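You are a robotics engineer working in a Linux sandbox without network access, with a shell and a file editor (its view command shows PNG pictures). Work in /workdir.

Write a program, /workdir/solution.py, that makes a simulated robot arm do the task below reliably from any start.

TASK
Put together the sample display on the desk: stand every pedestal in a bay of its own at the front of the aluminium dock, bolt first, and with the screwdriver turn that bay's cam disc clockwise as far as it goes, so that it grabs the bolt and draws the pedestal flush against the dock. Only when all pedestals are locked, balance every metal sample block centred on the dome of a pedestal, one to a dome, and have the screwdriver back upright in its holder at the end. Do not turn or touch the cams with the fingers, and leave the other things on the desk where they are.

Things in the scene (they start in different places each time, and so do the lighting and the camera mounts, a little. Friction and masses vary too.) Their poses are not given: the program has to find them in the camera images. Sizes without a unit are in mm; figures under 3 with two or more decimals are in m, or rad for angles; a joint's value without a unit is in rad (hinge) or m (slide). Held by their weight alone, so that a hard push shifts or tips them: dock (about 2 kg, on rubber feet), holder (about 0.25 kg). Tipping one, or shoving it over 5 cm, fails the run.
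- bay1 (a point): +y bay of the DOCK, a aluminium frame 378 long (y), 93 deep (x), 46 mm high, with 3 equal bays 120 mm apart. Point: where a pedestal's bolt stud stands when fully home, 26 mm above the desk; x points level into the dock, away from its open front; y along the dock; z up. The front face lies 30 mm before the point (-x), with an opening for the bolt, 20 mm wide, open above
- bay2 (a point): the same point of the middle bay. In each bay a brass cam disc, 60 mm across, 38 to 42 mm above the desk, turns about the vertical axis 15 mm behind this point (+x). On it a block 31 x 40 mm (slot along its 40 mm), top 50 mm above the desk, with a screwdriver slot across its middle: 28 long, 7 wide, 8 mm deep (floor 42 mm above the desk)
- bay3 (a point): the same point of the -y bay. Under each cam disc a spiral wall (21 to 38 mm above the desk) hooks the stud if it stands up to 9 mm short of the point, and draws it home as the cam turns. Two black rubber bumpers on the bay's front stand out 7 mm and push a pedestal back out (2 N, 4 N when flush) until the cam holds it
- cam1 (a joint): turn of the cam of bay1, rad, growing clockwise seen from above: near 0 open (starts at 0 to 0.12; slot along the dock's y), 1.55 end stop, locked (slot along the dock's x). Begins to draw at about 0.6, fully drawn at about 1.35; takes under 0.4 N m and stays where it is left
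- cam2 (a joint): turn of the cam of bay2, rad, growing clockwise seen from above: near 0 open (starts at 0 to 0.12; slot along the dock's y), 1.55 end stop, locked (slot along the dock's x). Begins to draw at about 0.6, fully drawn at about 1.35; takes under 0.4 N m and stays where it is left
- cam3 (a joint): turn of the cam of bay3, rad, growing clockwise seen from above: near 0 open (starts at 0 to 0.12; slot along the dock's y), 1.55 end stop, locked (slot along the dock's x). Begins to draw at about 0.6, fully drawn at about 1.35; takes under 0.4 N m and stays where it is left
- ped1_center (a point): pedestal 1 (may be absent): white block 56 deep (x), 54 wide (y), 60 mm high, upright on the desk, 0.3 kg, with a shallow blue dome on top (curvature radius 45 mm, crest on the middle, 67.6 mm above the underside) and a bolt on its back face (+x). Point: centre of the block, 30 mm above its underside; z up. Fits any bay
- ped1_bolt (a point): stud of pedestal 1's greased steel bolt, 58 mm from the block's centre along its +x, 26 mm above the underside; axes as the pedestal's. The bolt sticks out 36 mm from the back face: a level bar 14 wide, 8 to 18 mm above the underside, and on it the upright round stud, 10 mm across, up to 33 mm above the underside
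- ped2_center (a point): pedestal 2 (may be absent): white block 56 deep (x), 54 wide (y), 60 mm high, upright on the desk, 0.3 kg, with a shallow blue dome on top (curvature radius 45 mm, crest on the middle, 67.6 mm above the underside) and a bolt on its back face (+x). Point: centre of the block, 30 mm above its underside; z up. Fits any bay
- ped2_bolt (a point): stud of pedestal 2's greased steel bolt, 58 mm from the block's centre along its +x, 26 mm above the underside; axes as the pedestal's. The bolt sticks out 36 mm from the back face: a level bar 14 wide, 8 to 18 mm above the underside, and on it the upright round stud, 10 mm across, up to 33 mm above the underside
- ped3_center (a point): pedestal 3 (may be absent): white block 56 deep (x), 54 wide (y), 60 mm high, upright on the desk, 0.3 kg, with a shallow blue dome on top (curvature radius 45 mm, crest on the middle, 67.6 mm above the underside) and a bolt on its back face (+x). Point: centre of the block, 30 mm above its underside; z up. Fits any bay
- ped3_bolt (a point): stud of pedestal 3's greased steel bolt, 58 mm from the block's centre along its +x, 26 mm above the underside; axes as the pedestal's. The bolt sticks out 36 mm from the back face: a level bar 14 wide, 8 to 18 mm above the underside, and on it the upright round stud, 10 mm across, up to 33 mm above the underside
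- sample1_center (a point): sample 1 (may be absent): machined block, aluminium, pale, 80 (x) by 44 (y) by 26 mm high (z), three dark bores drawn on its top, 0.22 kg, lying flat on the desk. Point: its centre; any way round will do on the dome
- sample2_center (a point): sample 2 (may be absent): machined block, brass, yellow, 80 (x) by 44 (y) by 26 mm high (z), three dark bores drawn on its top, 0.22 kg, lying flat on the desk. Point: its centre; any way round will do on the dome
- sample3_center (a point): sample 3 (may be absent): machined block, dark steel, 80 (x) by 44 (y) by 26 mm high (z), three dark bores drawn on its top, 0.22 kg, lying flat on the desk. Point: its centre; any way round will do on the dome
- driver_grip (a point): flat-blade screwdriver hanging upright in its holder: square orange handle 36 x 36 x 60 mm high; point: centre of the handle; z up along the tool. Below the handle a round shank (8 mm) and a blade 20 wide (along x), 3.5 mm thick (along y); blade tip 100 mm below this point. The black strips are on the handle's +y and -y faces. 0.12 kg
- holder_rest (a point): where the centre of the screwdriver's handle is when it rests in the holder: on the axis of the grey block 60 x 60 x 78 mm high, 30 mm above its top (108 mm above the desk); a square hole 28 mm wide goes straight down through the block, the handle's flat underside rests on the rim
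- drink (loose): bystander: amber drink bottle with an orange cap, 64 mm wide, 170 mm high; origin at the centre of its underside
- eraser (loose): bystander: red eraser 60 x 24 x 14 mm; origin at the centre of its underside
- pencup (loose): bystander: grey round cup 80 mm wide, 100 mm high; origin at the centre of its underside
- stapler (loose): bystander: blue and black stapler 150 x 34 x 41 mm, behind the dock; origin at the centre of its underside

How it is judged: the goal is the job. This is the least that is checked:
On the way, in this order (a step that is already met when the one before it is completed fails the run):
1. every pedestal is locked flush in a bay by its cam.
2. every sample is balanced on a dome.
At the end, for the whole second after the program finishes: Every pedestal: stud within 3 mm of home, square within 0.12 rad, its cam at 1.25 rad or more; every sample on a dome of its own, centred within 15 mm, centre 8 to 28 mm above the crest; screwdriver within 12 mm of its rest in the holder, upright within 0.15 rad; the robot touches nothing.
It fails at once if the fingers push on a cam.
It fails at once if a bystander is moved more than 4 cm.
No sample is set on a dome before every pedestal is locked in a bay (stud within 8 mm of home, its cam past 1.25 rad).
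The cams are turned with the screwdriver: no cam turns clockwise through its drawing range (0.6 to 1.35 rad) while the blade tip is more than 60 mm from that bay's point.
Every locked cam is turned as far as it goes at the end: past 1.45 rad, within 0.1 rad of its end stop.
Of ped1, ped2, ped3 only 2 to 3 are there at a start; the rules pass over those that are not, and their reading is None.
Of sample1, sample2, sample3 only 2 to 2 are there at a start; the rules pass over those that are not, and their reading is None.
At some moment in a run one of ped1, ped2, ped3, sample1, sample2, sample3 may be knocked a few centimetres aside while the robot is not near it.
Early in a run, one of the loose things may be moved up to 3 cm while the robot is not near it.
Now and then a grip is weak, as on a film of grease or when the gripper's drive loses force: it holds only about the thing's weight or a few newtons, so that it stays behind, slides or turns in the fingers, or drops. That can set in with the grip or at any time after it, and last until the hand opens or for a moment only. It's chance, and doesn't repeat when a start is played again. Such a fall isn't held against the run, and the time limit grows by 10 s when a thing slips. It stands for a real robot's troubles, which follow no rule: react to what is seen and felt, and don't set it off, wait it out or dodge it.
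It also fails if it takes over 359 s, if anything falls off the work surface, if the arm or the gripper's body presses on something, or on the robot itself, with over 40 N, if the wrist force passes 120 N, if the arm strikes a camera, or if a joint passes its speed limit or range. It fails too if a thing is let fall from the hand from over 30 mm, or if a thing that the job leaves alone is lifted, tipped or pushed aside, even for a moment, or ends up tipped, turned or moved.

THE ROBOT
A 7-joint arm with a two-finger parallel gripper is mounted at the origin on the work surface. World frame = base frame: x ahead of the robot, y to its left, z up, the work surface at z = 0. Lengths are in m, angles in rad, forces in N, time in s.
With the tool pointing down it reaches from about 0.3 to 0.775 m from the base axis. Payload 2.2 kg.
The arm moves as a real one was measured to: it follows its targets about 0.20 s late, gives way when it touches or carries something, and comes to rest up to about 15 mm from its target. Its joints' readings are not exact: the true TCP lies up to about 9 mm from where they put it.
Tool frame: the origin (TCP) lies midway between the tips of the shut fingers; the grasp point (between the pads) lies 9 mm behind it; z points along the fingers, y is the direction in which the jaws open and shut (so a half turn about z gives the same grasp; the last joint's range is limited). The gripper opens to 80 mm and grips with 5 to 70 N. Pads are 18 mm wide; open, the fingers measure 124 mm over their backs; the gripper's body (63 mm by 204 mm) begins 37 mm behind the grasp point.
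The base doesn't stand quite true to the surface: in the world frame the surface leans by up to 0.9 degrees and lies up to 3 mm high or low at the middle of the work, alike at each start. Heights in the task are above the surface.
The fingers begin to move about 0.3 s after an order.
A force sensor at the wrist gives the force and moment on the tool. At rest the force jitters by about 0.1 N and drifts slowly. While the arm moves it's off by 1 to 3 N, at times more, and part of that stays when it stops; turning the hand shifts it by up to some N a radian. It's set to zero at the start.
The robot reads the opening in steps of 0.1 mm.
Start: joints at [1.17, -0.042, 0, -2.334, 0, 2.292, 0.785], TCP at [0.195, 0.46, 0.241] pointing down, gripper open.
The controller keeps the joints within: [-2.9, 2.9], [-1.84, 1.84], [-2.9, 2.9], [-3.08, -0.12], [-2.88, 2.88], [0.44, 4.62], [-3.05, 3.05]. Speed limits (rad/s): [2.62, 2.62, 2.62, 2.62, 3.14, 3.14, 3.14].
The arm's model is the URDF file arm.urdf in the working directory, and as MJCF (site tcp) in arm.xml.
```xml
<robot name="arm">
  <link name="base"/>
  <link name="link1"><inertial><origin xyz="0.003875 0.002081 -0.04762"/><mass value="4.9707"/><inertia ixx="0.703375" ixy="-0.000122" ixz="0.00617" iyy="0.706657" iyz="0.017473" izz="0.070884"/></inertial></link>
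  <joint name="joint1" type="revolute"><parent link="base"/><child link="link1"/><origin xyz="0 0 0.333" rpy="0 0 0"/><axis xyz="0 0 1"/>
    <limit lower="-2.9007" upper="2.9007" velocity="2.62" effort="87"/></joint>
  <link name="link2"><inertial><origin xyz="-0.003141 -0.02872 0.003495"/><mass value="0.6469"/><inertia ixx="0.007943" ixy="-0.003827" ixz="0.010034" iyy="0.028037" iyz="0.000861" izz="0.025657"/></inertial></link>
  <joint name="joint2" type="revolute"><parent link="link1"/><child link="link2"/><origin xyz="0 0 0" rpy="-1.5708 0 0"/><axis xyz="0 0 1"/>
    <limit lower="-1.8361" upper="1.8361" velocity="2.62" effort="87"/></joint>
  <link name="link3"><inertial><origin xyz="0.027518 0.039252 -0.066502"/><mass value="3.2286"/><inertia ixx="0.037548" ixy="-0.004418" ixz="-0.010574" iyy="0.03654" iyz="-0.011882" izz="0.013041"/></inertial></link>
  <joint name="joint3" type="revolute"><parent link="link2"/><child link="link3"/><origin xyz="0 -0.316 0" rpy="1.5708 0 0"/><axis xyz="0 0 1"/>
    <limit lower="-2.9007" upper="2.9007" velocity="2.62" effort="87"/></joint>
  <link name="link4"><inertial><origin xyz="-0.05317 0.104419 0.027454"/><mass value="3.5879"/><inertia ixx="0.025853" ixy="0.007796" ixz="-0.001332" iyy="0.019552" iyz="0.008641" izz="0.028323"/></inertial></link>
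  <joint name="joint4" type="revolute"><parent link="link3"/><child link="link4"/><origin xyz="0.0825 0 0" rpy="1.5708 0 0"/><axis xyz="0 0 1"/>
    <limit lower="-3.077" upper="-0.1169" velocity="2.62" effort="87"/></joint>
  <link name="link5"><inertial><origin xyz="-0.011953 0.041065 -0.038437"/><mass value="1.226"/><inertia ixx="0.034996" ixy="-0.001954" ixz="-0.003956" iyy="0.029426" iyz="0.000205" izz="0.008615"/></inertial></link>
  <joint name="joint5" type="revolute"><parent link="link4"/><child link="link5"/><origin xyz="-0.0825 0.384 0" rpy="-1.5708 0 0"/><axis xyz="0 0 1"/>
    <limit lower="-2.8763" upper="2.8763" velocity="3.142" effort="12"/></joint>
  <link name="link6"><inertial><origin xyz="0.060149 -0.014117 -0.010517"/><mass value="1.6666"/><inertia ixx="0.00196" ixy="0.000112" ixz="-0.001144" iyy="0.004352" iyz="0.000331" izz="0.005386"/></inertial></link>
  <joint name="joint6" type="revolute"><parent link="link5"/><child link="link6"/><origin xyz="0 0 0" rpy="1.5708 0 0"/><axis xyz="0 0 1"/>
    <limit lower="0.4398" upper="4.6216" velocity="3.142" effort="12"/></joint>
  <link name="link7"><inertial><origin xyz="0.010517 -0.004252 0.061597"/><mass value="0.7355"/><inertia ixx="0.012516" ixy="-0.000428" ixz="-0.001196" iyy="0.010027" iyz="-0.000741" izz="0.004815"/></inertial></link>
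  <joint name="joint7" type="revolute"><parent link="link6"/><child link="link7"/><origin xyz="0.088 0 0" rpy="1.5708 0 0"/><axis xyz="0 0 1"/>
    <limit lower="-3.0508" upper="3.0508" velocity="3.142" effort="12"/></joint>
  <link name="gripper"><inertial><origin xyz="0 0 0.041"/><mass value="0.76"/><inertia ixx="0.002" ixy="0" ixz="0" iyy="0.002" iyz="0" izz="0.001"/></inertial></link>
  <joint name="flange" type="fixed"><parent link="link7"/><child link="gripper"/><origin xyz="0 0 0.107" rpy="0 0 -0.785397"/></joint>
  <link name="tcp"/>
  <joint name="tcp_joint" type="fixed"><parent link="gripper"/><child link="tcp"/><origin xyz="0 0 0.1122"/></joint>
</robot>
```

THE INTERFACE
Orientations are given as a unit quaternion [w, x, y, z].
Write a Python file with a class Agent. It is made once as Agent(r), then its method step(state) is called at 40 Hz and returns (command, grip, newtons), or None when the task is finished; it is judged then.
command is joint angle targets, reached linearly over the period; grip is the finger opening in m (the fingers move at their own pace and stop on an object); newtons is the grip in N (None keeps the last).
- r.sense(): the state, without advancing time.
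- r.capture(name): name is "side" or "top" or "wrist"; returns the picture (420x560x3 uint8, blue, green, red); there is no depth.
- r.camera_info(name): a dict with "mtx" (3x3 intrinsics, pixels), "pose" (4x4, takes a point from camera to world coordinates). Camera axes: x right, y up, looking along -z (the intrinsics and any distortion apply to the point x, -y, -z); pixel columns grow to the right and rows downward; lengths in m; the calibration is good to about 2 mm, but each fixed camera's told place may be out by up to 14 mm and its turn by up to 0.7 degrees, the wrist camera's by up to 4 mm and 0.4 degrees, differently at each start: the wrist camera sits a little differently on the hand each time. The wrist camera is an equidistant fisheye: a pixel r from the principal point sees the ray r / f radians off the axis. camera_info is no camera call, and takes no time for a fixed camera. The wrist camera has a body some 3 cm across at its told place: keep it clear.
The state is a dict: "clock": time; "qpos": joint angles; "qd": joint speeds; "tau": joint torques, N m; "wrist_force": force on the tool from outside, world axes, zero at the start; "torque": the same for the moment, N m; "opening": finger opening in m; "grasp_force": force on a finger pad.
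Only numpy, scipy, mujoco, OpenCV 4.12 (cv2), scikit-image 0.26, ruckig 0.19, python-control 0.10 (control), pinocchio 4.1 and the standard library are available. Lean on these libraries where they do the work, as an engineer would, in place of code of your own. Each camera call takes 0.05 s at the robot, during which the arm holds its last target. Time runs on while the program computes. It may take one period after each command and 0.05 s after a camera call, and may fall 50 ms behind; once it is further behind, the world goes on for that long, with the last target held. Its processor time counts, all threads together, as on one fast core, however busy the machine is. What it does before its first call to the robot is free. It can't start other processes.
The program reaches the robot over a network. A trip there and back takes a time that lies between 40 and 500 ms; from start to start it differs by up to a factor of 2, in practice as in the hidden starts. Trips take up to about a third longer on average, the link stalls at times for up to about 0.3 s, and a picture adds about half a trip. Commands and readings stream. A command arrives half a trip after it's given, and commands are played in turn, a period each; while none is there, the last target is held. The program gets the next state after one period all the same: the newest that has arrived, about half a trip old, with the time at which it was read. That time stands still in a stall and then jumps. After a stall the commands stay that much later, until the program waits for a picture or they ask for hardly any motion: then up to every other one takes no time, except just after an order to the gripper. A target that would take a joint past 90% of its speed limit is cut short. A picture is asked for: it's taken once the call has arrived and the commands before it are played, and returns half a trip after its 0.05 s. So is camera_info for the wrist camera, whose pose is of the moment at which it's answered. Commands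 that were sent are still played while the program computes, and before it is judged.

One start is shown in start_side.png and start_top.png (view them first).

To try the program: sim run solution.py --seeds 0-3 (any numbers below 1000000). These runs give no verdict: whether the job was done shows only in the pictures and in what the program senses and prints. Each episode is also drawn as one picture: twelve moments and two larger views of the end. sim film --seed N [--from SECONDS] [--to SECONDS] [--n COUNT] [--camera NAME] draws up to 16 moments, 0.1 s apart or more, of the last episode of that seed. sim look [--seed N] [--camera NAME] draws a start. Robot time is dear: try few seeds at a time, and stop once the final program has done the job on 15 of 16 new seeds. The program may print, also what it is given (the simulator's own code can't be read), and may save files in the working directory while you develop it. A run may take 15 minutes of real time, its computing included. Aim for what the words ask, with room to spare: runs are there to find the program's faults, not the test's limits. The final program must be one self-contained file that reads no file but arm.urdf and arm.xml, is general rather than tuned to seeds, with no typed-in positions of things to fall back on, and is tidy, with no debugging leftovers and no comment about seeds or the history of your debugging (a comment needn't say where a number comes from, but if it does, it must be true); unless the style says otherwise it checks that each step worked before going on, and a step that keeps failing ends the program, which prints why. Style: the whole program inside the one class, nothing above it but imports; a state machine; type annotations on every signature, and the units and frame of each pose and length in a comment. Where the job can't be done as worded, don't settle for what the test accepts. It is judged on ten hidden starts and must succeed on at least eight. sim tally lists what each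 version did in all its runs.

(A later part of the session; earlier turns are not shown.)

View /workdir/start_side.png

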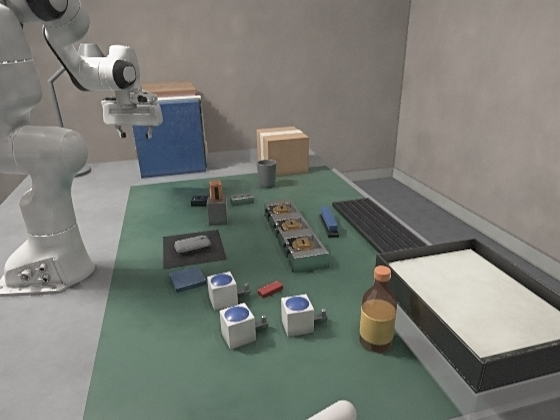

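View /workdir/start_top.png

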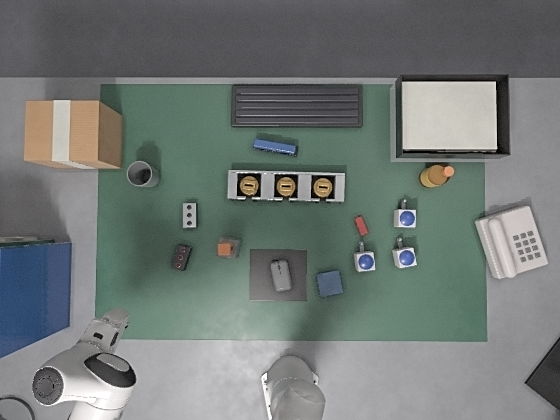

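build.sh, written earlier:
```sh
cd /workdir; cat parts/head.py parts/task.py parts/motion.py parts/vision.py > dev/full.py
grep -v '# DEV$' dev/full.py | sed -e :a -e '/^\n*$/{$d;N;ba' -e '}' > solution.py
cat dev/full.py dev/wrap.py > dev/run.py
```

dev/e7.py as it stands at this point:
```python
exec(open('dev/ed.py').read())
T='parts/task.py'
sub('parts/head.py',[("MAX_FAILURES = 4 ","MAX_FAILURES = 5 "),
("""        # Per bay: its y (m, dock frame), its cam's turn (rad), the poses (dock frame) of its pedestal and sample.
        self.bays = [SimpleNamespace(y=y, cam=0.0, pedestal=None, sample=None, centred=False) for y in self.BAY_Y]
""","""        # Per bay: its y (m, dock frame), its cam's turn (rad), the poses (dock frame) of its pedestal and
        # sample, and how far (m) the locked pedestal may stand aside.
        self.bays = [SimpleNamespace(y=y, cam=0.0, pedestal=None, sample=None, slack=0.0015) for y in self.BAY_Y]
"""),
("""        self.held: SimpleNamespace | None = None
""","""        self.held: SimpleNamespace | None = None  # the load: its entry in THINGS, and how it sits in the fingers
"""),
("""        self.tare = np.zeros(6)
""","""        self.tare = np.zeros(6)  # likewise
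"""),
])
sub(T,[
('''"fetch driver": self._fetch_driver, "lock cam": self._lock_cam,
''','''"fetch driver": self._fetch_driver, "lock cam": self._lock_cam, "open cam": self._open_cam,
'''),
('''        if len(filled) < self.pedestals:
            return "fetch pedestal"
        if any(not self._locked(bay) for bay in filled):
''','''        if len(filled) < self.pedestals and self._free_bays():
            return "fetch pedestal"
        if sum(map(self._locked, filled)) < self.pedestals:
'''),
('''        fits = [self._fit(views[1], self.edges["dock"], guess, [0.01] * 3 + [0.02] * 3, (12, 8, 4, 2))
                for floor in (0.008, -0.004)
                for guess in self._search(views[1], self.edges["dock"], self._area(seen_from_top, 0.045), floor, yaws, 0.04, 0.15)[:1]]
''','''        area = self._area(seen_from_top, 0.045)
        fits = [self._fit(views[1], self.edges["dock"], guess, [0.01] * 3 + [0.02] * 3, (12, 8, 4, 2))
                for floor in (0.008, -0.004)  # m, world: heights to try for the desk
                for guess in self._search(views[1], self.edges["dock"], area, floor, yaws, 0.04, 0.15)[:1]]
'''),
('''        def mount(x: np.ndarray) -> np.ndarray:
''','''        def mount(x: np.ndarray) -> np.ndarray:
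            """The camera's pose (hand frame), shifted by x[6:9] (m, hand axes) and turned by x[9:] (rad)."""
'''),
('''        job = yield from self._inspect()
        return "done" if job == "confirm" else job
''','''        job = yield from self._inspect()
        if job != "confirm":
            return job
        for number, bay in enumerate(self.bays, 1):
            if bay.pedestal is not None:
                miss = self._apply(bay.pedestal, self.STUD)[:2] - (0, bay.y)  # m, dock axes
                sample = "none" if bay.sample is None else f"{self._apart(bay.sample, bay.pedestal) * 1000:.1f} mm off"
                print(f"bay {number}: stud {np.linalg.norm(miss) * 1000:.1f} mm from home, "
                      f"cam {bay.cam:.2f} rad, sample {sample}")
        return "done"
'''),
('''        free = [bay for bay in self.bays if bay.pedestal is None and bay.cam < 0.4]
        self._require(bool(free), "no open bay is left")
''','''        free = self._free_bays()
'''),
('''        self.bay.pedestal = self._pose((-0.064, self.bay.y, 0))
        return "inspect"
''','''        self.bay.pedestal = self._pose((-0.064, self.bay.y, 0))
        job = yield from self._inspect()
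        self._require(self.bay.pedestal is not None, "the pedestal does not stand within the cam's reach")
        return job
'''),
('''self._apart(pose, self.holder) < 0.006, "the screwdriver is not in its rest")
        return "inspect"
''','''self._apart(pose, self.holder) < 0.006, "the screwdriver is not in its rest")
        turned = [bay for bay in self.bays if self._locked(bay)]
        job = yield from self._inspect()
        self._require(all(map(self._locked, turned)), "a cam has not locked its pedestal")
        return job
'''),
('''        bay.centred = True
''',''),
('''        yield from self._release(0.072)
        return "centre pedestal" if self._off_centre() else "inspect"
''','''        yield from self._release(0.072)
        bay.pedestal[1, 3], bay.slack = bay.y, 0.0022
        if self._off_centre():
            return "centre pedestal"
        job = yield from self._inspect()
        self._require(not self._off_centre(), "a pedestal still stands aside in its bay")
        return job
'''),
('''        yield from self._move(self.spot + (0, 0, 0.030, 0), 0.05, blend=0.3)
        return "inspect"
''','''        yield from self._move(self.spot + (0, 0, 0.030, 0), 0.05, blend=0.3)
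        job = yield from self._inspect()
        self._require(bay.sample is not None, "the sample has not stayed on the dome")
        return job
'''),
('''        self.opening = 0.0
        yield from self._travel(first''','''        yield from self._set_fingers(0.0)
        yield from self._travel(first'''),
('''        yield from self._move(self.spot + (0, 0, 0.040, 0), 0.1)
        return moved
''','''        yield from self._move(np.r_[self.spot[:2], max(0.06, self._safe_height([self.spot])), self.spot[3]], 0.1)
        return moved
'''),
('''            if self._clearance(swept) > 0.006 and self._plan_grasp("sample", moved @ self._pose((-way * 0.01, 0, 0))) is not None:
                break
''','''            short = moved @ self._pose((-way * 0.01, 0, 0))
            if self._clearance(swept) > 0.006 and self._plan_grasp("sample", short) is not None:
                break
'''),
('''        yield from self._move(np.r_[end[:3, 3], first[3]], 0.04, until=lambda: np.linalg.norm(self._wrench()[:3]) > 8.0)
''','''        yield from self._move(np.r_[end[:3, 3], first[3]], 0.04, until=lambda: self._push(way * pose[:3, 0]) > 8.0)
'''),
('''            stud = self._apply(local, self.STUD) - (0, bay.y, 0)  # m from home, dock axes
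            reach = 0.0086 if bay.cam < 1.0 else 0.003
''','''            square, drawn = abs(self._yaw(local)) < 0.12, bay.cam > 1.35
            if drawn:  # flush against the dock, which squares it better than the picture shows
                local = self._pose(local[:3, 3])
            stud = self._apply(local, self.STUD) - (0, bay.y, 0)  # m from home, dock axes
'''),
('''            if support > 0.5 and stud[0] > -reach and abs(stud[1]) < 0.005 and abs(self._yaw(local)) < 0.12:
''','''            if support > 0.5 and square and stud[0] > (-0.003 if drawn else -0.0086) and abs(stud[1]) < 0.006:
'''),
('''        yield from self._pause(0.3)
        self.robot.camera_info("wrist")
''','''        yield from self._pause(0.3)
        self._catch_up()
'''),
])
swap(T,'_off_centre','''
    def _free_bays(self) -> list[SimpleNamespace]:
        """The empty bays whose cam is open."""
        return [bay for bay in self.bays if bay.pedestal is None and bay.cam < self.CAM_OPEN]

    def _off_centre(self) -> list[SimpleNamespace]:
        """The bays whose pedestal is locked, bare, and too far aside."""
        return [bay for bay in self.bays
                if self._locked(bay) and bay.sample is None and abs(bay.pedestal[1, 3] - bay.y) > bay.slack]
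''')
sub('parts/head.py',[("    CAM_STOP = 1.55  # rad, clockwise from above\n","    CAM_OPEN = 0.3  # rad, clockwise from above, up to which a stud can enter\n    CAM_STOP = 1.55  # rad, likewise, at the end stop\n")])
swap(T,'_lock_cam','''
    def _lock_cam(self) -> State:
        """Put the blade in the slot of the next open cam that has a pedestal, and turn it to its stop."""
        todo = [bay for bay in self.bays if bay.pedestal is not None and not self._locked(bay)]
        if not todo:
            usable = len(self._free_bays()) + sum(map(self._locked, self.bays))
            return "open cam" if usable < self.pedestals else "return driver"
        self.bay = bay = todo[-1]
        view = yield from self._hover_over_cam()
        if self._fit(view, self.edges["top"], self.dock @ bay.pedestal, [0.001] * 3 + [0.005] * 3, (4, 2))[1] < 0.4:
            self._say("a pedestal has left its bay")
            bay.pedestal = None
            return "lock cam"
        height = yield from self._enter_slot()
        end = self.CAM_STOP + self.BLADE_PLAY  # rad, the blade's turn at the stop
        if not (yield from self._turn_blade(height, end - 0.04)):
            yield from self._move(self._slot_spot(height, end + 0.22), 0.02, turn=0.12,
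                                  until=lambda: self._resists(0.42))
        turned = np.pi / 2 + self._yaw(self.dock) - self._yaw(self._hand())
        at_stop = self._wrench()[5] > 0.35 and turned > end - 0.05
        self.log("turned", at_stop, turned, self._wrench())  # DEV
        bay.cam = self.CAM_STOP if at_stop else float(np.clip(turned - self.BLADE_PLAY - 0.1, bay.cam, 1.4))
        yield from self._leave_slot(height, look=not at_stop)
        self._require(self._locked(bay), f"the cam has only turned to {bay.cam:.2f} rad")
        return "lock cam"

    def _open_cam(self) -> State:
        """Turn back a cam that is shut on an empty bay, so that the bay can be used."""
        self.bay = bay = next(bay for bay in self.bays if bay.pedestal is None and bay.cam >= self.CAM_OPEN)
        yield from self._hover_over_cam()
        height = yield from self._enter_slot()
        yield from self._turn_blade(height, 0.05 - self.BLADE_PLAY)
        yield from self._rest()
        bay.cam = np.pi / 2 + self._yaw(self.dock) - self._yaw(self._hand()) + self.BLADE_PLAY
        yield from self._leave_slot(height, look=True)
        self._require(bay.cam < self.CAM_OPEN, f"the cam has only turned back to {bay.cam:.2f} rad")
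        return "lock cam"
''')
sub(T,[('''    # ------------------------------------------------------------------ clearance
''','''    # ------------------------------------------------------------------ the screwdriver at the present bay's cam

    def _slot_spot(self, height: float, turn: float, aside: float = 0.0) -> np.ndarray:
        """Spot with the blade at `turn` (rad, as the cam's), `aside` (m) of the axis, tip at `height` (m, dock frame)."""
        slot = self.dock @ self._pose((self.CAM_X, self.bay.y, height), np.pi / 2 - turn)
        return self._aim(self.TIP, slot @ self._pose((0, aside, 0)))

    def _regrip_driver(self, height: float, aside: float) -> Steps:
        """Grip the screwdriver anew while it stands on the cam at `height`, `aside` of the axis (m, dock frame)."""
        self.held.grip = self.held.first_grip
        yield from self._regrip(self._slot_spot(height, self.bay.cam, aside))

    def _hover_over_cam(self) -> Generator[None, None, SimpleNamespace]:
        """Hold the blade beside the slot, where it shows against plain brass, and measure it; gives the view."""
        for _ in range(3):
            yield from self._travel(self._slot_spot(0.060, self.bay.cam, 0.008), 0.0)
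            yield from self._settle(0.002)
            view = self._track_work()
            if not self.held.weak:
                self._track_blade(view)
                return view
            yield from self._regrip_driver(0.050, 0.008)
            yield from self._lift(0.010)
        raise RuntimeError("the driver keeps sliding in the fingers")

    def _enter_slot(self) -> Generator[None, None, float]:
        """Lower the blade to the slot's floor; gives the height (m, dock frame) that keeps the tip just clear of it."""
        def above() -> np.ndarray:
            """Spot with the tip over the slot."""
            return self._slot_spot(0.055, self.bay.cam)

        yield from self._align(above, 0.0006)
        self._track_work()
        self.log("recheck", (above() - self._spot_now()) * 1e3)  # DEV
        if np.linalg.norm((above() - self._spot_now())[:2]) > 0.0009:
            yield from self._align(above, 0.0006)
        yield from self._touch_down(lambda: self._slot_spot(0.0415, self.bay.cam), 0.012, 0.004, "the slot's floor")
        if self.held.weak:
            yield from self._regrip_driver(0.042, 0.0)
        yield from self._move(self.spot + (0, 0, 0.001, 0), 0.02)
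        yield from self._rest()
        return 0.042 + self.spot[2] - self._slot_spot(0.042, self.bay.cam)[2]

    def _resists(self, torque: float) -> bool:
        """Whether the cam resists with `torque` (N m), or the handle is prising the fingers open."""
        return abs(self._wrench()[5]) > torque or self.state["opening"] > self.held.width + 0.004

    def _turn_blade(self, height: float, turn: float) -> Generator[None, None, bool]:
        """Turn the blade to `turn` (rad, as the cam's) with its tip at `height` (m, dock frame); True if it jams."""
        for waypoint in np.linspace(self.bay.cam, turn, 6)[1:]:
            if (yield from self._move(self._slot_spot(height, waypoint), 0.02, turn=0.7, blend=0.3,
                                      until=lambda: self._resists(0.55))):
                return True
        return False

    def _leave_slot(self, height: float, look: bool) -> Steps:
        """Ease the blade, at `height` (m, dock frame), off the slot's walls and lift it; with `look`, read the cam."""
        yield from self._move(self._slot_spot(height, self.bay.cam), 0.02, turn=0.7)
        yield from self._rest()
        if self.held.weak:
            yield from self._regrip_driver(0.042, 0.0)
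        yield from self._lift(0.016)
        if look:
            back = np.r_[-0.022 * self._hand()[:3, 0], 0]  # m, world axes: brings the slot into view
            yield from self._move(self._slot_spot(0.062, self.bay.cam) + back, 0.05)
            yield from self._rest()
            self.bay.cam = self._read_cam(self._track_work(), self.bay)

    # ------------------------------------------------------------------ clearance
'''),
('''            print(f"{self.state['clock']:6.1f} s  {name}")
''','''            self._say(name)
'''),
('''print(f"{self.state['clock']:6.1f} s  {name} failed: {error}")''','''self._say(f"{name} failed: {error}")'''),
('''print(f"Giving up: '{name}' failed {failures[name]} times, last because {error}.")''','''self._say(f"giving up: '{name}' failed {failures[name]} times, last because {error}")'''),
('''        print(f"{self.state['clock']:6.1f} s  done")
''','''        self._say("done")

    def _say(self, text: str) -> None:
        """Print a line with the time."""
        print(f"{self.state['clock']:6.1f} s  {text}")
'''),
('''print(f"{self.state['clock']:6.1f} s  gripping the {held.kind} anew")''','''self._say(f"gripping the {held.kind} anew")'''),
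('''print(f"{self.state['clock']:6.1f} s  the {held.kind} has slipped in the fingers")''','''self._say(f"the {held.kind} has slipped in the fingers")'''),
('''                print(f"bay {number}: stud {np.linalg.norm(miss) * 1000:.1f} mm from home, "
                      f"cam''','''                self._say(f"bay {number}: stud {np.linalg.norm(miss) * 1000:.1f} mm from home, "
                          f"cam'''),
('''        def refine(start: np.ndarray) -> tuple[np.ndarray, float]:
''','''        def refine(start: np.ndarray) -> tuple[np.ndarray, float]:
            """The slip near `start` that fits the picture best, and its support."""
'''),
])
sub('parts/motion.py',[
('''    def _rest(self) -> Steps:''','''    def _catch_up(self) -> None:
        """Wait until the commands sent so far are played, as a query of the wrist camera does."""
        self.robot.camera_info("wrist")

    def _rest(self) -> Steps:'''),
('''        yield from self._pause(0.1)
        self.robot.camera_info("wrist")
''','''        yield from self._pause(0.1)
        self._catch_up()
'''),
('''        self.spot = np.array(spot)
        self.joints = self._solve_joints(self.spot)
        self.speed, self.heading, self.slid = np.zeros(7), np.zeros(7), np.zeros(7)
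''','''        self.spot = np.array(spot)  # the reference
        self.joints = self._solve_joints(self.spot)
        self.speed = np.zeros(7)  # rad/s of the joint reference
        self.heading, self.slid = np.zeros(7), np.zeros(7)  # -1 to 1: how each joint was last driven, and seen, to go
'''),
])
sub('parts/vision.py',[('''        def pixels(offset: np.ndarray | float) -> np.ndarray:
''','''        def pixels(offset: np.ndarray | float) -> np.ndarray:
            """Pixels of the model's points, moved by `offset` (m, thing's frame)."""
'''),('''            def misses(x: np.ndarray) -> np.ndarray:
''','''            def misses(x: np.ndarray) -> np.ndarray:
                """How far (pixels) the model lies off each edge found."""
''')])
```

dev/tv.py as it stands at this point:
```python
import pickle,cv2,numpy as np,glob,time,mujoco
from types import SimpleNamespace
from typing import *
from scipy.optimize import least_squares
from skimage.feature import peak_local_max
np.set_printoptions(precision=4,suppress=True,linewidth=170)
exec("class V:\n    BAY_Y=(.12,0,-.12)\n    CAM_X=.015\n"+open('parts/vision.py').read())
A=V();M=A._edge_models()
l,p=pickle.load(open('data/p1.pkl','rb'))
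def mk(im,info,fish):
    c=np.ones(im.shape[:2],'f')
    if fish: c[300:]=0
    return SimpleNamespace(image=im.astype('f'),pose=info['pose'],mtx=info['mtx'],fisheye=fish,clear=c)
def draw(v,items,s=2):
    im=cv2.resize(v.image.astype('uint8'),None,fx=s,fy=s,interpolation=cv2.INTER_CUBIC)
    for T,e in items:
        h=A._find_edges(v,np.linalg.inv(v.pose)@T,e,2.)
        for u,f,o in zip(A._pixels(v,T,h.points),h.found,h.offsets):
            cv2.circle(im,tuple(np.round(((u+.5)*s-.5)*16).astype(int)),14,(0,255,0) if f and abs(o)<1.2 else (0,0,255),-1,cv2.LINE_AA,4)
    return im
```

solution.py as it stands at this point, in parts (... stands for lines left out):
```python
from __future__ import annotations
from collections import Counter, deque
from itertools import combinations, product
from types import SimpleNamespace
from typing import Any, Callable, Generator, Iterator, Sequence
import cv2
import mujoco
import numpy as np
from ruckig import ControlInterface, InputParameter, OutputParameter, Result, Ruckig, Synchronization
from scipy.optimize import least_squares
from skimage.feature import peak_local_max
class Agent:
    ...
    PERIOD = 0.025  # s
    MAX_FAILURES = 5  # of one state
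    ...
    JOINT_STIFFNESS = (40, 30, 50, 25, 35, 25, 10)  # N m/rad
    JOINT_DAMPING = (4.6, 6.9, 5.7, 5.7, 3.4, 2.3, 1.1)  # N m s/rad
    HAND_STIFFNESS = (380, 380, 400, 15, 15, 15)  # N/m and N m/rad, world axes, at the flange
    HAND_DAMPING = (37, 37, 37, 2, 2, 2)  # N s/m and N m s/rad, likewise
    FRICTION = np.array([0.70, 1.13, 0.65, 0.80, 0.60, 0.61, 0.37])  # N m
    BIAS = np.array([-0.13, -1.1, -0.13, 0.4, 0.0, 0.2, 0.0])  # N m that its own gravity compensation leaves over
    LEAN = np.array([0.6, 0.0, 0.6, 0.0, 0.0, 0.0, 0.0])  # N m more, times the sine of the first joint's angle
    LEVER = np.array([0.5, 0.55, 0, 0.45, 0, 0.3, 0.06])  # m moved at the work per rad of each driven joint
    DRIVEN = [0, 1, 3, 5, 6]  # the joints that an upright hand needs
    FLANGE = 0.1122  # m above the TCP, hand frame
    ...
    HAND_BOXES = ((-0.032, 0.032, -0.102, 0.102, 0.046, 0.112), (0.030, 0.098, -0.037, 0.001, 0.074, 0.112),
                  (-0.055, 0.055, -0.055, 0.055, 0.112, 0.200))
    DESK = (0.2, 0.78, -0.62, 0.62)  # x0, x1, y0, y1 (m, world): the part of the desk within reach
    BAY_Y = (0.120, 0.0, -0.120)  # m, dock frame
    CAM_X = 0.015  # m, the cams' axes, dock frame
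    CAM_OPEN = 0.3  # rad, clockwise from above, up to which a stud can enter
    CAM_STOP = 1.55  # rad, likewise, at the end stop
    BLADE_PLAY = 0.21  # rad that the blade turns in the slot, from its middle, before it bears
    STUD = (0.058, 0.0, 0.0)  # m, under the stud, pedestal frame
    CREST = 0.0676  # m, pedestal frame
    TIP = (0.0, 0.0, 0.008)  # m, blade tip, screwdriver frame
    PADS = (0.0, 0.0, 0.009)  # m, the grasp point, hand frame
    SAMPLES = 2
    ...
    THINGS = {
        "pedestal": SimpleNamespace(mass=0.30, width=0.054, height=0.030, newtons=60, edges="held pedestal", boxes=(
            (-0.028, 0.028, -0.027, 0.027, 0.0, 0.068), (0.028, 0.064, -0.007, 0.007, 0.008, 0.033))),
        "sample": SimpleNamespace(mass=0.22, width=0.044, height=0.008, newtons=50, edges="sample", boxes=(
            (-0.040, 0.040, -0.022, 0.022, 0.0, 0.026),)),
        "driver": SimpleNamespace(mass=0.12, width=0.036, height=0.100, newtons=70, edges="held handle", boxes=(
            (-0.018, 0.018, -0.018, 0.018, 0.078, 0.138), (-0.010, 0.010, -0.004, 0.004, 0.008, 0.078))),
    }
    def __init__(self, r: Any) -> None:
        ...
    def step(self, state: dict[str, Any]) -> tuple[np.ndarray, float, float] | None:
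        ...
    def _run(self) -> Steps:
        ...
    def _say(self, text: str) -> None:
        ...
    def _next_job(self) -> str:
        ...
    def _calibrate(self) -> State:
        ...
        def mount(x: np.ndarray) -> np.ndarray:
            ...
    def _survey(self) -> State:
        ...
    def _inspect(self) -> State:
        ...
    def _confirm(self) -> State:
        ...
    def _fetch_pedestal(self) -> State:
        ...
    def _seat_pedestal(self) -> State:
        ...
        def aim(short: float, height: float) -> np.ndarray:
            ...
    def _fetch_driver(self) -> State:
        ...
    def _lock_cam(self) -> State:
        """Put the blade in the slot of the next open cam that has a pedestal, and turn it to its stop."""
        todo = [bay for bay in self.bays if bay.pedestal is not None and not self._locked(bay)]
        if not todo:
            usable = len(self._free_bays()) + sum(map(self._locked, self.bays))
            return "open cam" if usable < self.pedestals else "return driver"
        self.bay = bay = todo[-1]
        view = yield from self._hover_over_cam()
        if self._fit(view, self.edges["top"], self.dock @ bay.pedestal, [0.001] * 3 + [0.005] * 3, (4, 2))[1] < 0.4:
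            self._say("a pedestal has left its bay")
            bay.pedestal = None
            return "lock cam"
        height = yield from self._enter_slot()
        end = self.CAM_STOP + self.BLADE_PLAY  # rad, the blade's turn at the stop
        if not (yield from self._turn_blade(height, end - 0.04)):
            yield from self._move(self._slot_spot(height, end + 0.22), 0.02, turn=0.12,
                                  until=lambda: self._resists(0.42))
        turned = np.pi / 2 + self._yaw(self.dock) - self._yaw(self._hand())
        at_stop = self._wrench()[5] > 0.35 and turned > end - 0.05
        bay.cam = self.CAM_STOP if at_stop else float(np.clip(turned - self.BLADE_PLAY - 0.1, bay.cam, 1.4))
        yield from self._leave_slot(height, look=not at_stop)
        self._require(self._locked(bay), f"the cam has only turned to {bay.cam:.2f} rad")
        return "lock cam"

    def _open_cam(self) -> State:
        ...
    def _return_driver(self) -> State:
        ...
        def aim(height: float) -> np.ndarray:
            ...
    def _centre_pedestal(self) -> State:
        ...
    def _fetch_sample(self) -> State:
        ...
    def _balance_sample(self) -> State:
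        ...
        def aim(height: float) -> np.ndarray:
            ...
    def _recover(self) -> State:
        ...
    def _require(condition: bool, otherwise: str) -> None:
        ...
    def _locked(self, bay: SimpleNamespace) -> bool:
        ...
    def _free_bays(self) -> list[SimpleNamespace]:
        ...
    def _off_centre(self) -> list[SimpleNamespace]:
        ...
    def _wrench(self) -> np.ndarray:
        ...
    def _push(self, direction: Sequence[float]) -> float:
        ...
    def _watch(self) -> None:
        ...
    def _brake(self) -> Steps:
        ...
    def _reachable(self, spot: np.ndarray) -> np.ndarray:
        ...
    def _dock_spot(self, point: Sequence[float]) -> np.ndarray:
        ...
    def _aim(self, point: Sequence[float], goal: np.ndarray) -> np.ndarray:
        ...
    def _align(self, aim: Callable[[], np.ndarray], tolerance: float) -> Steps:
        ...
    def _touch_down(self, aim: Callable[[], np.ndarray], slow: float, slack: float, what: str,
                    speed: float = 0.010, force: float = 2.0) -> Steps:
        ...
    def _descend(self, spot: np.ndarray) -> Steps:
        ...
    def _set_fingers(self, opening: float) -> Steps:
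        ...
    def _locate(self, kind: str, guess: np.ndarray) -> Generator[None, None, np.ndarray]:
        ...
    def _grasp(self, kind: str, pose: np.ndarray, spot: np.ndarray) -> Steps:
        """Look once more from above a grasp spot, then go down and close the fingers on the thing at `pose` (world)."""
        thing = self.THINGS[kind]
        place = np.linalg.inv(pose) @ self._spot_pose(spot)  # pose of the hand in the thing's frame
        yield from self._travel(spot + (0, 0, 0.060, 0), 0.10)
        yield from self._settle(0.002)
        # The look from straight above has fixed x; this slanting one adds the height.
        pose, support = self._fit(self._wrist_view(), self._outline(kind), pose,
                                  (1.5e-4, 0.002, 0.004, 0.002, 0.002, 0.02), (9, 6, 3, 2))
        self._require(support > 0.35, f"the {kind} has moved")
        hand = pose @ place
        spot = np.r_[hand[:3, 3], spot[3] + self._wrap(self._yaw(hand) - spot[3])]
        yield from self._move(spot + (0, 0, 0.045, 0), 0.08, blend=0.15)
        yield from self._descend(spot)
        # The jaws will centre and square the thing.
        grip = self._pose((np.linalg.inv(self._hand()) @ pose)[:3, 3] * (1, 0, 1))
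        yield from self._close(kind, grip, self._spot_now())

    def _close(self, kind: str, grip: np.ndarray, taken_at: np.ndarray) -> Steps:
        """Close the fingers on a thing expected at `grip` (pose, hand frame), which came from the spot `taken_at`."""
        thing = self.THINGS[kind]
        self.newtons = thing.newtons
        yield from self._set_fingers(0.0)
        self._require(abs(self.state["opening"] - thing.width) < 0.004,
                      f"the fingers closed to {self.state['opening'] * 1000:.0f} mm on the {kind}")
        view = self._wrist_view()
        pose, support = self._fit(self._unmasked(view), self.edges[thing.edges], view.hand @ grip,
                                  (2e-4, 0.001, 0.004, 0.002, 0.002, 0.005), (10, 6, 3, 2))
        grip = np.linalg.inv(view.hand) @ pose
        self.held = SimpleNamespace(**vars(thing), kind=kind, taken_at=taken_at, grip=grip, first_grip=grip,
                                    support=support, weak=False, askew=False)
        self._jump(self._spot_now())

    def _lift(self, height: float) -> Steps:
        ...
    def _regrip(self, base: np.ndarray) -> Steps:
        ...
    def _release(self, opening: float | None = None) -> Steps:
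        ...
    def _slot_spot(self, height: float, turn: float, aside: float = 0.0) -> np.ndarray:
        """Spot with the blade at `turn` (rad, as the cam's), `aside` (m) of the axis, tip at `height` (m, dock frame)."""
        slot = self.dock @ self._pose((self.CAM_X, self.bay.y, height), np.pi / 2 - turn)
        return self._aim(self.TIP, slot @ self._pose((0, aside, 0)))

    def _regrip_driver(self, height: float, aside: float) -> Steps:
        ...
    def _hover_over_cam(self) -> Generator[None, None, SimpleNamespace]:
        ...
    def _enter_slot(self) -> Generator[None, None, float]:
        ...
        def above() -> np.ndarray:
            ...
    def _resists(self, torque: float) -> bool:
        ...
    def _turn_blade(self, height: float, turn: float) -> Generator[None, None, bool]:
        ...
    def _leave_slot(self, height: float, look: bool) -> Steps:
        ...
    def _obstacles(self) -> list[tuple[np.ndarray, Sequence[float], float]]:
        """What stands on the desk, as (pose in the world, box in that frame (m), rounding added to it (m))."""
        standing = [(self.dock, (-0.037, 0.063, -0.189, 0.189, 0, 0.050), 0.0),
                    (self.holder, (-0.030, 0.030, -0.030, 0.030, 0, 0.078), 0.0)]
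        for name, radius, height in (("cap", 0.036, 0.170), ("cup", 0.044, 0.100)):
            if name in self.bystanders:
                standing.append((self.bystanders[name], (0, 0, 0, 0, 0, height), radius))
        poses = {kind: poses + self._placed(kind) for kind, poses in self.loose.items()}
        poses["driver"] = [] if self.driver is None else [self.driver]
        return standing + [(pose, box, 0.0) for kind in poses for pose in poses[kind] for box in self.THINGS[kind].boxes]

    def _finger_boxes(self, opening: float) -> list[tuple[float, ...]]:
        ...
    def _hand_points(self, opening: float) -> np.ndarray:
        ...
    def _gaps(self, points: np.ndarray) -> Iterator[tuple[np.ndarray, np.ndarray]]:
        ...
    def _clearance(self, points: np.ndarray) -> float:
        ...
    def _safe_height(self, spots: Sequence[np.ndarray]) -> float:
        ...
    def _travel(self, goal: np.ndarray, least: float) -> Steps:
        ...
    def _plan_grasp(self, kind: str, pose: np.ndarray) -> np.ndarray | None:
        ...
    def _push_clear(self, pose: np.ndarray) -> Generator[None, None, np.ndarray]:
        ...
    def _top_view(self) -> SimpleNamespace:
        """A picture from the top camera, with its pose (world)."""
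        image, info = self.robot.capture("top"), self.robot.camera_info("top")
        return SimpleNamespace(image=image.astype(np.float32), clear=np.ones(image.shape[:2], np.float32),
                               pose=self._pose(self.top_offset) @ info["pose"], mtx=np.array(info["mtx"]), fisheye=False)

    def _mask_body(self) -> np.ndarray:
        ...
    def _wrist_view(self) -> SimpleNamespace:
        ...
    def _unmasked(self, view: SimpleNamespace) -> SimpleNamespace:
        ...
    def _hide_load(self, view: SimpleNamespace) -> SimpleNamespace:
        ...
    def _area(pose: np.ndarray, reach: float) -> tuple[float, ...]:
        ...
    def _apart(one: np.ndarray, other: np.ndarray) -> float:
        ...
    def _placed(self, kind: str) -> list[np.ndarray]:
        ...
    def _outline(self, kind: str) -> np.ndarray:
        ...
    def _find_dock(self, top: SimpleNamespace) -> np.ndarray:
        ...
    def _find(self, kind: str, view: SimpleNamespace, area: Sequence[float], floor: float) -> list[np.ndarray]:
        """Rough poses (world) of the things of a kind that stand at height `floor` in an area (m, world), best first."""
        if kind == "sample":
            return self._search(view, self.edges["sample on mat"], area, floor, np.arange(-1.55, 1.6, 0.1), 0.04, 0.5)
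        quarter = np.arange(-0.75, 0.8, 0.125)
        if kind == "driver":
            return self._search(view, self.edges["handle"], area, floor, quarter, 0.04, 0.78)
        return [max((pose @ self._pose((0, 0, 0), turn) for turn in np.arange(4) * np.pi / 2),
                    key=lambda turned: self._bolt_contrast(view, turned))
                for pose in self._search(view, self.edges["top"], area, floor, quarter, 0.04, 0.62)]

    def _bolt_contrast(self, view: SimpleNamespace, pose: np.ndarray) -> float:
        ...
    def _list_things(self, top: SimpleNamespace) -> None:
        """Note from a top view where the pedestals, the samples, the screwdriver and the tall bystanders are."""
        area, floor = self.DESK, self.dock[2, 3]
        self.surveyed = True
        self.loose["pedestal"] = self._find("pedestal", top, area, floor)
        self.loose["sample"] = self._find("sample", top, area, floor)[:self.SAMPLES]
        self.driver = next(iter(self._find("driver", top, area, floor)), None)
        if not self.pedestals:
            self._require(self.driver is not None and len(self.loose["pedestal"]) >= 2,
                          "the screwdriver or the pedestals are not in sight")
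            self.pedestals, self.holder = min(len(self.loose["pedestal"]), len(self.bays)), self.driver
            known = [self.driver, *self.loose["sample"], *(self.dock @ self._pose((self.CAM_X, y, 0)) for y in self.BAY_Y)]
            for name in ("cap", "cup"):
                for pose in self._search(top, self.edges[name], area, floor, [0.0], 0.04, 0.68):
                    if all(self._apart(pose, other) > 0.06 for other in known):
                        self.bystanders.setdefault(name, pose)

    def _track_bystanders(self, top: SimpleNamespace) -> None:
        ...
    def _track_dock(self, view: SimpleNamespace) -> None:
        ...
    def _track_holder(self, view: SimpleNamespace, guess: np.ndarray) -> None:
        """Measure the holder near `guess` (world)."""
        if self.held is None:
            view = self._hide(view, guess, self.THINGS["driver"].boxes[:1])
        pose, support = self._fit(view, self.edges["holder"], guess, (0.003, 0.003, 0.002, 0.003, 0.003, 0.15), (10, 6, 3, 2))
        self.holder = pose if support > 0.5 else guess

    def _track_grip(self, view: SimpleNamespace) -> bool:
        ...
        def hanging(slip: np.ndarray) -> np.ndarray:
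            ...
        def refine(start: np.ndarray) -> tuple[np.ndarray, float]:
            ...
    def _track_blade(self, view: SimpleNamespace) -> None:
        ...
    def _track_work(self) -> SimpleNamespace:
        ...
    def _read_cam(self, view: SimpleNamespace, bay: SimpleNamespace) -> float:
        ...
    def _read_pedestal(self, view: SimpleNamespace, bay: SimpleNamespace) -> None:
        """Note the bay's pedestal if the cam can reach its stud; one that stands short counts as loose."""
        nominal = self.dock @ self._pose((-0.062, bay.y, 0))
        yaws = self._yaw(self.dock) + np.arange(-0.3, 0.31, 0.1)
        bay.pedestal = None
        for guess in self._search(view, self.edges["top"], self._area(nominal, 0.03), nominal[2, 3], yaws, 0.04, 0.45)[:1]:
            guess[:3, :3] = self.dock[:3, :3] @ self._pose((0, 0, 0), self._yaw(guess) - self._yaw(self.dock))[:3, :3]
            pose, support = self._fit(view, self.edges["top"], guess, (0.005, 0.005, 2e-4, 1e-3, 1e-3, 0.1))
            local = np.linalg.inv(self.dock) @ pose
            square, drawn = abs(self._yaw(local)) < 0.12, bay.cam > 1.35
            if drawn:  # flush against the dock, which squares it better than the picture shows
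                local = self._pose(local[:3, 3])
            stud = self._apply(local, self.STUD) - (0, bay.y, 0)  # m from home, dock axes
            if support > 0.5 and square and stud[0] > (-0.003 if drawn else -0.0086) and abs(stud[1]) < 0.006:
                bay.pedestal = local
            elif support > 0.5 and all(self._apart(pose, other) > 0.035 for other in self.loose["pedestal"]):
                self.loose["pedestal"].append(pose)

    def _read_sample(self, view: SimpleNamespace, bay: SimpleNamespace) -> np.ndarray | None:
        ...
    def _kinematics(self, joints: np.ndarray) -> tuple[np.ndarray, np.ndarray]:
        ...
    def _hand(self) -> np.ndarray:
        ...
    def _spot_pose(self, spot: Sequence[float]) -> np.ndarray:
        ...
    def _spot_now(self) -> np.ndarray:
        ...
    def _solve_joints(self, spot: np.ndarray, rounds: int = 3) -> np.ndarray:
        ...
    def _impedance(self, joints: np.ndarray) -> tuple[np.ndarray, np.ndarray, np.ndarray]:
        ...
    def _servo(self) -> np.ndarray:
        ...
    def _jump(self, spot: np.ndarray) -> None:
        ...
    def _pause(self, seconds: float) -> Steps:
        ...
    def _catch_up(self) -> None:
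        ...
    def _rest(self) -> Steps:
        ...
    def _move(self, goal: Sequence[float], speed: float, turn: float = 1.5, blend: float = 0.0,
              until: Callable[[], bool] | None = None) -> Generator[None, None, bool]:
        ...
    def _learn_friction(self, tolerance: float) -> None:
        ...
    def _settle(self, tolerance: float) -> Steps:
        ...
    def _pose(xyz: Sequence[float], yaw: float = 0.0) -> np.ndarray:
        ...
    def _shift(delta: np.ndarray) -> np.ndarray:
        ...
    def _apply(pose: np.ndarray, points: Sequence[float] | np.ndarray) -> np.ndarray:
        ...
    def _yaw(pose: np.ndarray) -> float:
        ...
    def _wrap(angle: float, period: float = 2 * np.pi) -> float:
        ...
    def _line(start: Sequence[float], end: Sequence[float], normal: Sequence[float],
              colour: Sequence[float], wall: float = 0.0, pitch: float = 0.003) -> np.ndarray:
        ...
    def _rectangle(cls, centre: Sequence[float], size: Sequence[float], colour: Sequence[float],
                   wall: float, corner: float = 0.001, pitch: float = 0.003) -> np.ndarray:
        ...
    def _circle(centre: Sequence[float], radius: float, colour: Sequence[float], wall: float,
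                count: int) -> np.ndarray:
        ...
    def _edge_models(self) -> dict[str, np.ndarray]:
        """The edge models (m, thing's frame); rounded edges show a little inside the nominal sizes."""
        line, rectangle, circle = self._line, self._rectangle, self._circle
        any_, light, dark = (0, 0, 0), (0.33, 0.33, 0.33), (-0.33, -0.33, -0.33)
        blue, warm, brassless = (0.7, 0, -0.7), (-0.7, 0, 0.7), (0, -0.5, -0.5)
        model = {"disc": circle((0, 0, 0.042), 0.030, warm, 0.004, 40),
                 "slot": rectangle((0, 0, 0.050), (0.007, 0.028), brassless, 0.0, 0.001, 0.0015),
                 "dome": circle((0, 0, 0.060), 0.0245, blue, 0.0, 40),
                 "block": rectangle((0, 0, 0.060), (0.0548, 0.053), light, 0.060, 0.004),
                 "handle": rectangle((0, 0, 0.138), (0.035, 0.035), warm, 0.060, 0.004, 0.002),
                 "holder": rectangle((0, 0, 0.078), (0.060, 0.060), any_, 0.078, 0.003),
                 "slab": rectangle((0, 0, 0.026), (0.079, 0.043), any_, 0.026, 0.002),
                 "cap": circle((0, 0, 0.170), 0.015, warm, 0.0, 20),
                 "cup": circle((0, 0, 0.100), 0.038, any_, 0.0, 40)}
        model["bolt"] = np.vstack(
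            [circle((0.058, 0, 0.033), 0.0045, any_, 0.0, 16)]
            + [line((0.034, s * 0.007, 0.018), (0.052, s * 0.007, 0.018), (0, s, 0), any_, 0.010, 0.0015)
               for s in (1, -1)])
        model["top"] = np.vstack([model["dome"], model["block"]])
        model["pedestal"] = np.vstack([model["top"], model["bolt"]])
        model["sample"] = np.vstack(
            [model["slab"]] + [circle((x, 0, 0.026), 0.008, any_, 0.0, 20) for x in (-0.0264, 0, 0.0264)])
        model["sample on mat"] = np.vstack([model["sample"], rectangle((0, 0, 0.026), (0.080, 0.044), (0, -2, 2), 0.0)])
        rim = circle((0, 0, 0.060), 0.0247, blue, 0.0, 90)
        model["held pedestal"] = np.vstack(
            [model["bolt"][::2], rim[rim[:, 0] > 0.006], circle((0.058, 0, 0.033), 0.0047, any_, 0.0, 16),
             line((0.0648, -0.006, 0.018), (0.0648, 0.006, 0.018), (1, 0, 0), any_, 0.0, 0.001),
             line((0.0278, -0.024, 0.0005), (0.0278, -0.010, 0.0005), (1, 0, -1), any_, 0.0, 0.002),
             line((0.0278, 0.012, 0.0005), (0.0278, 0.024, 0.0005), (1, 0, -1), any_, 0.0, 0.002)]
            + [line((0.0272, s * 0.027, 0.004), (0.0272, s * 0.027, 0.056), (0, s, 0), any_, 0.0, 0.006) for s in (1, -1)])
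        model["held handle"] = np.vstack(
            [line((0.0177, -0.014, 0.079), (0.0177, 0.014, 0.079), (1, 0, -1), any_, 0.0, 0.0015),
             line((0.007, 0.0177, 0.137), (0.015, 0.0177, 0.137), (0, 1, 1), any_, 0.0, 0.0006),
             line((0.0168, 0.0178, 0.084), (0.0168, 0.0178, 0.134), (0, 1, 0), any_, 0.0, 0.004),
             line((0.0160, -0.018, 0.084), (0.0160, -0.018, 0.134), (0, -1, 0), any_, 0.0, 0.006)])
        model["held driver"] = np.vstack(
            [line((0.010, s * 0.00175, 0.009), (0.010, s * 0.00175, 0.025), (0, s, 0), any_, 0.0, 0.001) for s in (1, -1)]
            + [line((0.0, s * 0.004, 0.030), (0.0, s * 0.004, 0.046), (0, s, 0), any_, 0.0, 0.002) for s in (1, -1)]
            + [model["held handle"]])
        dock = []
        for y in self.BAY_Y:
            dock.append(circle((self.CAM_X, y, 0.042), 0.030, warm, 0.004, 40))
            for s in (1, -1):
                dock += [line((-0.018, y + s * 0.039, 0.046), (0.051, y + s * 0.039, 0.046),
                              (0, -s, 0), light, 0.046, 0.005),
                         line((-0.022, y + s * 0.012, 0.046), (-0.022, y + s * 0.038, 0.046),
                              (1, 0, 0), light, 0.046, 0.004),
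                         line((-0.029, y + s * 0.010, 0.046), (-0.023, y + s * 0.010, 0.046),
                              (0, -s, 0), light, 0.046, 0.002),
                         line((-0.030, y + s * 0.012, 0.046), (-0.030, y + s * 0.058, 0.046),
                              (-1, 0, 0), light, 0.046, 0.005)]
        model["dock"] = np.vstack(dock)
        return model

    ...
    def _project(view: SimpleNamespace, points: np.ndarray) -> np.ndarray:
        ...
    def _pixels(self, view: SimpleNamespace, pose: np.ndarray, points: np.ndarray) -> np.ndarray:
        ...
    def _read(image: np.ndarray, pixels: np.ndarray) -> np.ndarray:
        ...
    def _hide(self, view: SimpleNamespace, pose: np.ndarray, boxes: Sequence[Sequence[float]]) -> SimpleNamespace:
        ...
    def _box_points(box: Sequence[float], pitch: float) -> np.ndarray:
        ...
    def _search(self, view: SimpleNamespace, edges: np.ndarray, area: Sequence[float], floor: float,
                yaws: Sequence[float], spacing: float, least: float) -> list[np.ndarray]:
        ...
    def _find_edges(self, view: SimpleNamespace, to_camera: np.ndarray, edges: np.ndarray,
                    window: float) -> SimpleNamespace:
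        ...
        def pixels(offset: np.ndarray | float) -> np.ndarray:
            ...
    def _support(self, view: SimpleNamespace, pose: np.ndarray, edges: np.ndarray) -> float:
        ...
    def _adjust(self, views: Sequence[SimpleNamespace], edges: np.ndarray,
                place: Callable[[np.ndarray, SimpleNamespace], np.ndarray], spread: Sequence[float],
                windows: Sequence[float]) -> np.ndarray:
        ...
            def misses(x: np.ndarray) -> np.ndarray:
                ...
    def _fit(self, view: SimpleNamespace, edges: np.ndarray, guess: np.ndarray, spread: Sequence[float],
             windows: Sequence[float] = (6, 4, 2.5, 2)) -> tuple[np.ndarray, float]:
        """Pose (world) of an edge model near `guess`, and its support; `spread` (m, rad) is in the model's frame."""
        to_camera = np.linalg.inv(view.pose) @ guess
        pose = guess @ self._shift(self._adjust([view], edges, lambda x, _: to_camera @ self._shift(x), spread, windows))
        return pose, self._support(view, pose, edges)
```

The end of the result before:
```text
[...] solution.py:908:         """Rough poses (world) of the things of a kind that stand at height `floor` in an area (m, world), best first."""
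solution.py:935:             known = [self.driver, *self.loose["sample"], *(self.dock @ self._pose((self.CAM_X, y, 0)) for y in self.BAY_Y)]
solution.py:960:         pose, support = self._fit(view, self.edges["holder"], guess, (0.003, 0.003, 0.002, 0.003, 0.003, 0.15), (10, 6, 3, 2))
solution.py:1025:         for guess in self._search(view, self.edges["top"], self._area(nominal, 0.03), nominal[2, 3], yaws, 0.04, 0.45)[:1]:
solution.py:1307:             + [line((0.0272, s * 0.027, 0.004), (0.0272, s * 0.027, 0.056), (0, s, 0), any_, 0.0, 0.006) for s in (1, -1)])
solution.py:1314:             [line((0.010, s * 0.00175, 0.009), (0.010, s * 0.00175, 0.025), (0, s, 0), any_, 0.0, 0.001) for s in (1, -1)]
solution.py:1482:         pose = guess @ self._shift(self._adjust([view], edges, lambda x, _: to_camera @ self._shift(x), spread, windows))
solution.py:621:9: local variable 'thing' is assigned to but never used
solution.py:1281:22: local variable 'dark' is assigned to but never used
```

```bash
cd /workdir; cat > dev/e8.py <<'EOF'
exec(open('dev/ed.py').read())
T='parts/task.py'; V='parts/vision.py'
sub(T,[
('''"""Spot with the blade at `turn` (rad, as the cam's), `aside` (m) of the axis, tip at `height` (m, dock frame)."""''',
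 '''"""Spot with the tip at `height`, `aside` of the axis (m, dock frame), turned like a cam at `turn` (rad)."""'''),
('''        return standing + [(pose, box, 0.0) for kind in poses for pose in poses[kind] for box in self.THINGS[kind].boxes]
''','''        return standing + [(pose, box, 0.0) for kind in poses for pose in poses[kind]
                           for box in self.THINGS[kind].boxes]
'''),
('''                               pose=self._pose(self.top_offset) @ info["pose"], mtx=np.array(info["mtx"]), fisheye=False)
''','''                               pose=self._pose(self.top_offset) @ info["pose"], mtx=np.array(info["mtx"]),
                               fisheye=False)
'''),
("of the things of a kind that stand at height `floor` in an area (m, world), best first.","of the things of a kind standing at height `floor` in an area (m, world), best first."),
('''            known = [self.driver, *self.loose["sample"], *(self.dock @ self._pose((self.CAM_X, y, 0)) for y in self.BAY_Y)]
''','''            cams = [self.dock @ self._pose((self.CAM_X, y, 0)) for y in self.BAY_Y]
            known = [self.driver, *self.loose["sample"], *cams]
'''),
('''guess, (0.003, 0.003, 0.002, 0.003, 0.003, 0.15), (10, 6, 3, 2))''','''guess,
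                                  (0.003, 0.003, 0.002, 0.003, 0.003, 0.15), (10, 6, 3, 2))'''),
('''        bay.pedestal = None
        for guess in self._search(view, self.edges["top"], self._area(nominal, 0.03), nominal[2, 3], yaws, 0.04, 0.45)[:1]:
''','''        found = self._search(view, self.edges["top"], self._area(nominal, 0.03), nominal[2, 3], yaws, 0.04, 0.45)
        bay.pedestal = None
        for guess in found[:1]:
'''),
('''        thing = self.THINGS[kind]
        place = np''','''        place = np'''),
])
sub(V,[
("any_, light, dark = (0, 0, 0), (0.33, 0.33, 0.33), (-0.33, -0.33, -0.33)","any_, light = (0, 0, 0), (0.33, 0.33, 0.33)"),
("(0, s, 0), any_, 0.0, 0.006) for s in (1, -1)])","(0, s, 0), any_, 0.0, 0.006)\n               for s in (1, -1)])"),
("(0, s, 0), any_, 0.0, 0.001) for s in (1, -1)]","(0, s, 0), any_, 0.0, 0.001)\n             for s in (1, -1)]"),
("""        pose = guess @ self._shift(self._adjust([view], edges, lambda x, _: to_camera @ self._shift(x), spread, windows))
""","""        delta = self._adjust([view], edges, lambda x, _: to_camera @ self._shift(x), spread, windows)
        pose = guess @ self._shift(delta)
"""),
])
EOF
python dev/e8.py && sh build.sh && awk 'length>120{print FILENAME":"FNR": "$0}' solution.py; python -m pyflakes solution.py; cat dev/show.py | head -30; ls looks | head -60 | tr '\n' ' '
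```

```text
import sys,pickle,glob,os; sys.path.insert(0,'dev')
from full import *
A=Agent.__new__(Agent); A.edges=A._edge_models()
def load(tag):
    f=max(glob.glob('data/*_*.pkl'),key=os.path.getmtime) if tag=='last' else f'data/{tag}.pkl'
    rec,fits,tr=pickle.load(open(f,'rb'))
    for r in rec:
        if r['image'].ndim==1: r['image']=cv2.imdecode(r['image'],1); r['clear']=np.unpackbits(r['clear']).reshape(420,560)
    return [SimpleNamespace(**dict(r,image=r['image'].astype('f'),clear=r['clear'].astype('f'))) for r in rec],fits,tr
def draw(v,items,s=1.1):
    im=cv2.resize(v.image.astype('uint8'),None,fx=s,fy=s,interpolation=cv2.INTER_CUBIC)
    for T,e,c in items:
        w=SimpleNamespace(**vars(v))
        if c is not None: w.clear=np.unpackbits(c).reshape(420,560).astype('f')
        h=A._find_edges(w,np.linalg.inv(v.pose)@T,e,2.)
        for u,f,o in zip(A._pixels(v,T,h.points),h.found,h.offsets):
            cv2.circle(im,tuple(np.round(((u+.5)*s-.5)*16).astype(int)),12,(0,255,0) if f and abs(o)<1.2 else (0,0,255),-1,cv2.LINE_AA,4)
    cv2.putText(im,f'{v.id} t={v.t:.0f}',(5,20),0,.6,(0,255,255),2)
    return im
def tile(ims,n,f='m1.png'):
    ims=ims+[ims[0]*0]*(-len(ims)%n); cv2.imwrite(f,np.vstack([np.hstack(ims[i:i+n]) for i in range(0,len(ims),n)]))
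if __name__=='__main__':
    V,F,_=load(sys.argv[1]); ids=[int(a) for a in sys.argv[2].split(',')]; s=float(sys.argv[3]) if len(sys.argv)>3 else 1.1
    tile([draw(V[i],[(f[2],f[1],f[4]) for f in F if f[0]==i],s) for i in ids],int(1900/560/s),sys.argv[4] if len(sys.argv)>4 else 'm1.png')
top_0.png top_1.png top_100.png top_101.png top_102.png top_103.png top_104.png top_105.png top_106.png top_107.png top_108.png top_109.png top_110.png top_111.png top_112.png top_113.png top_114.png top_115.png top_116.png top_117.png top_118.png top_119.png top_120.png top_121.png top_122.png top_123.png top_124.png top_125.png top_126.png top_127.png top_128.png top_129.png top_130.png top_131.png top_132.png top_133.png top_134.png top_135.png top_136.png top_137.png top_138.png top_139.png top_2.png top_3.png top_4.png top_5.png top_6.png top_7.png
```

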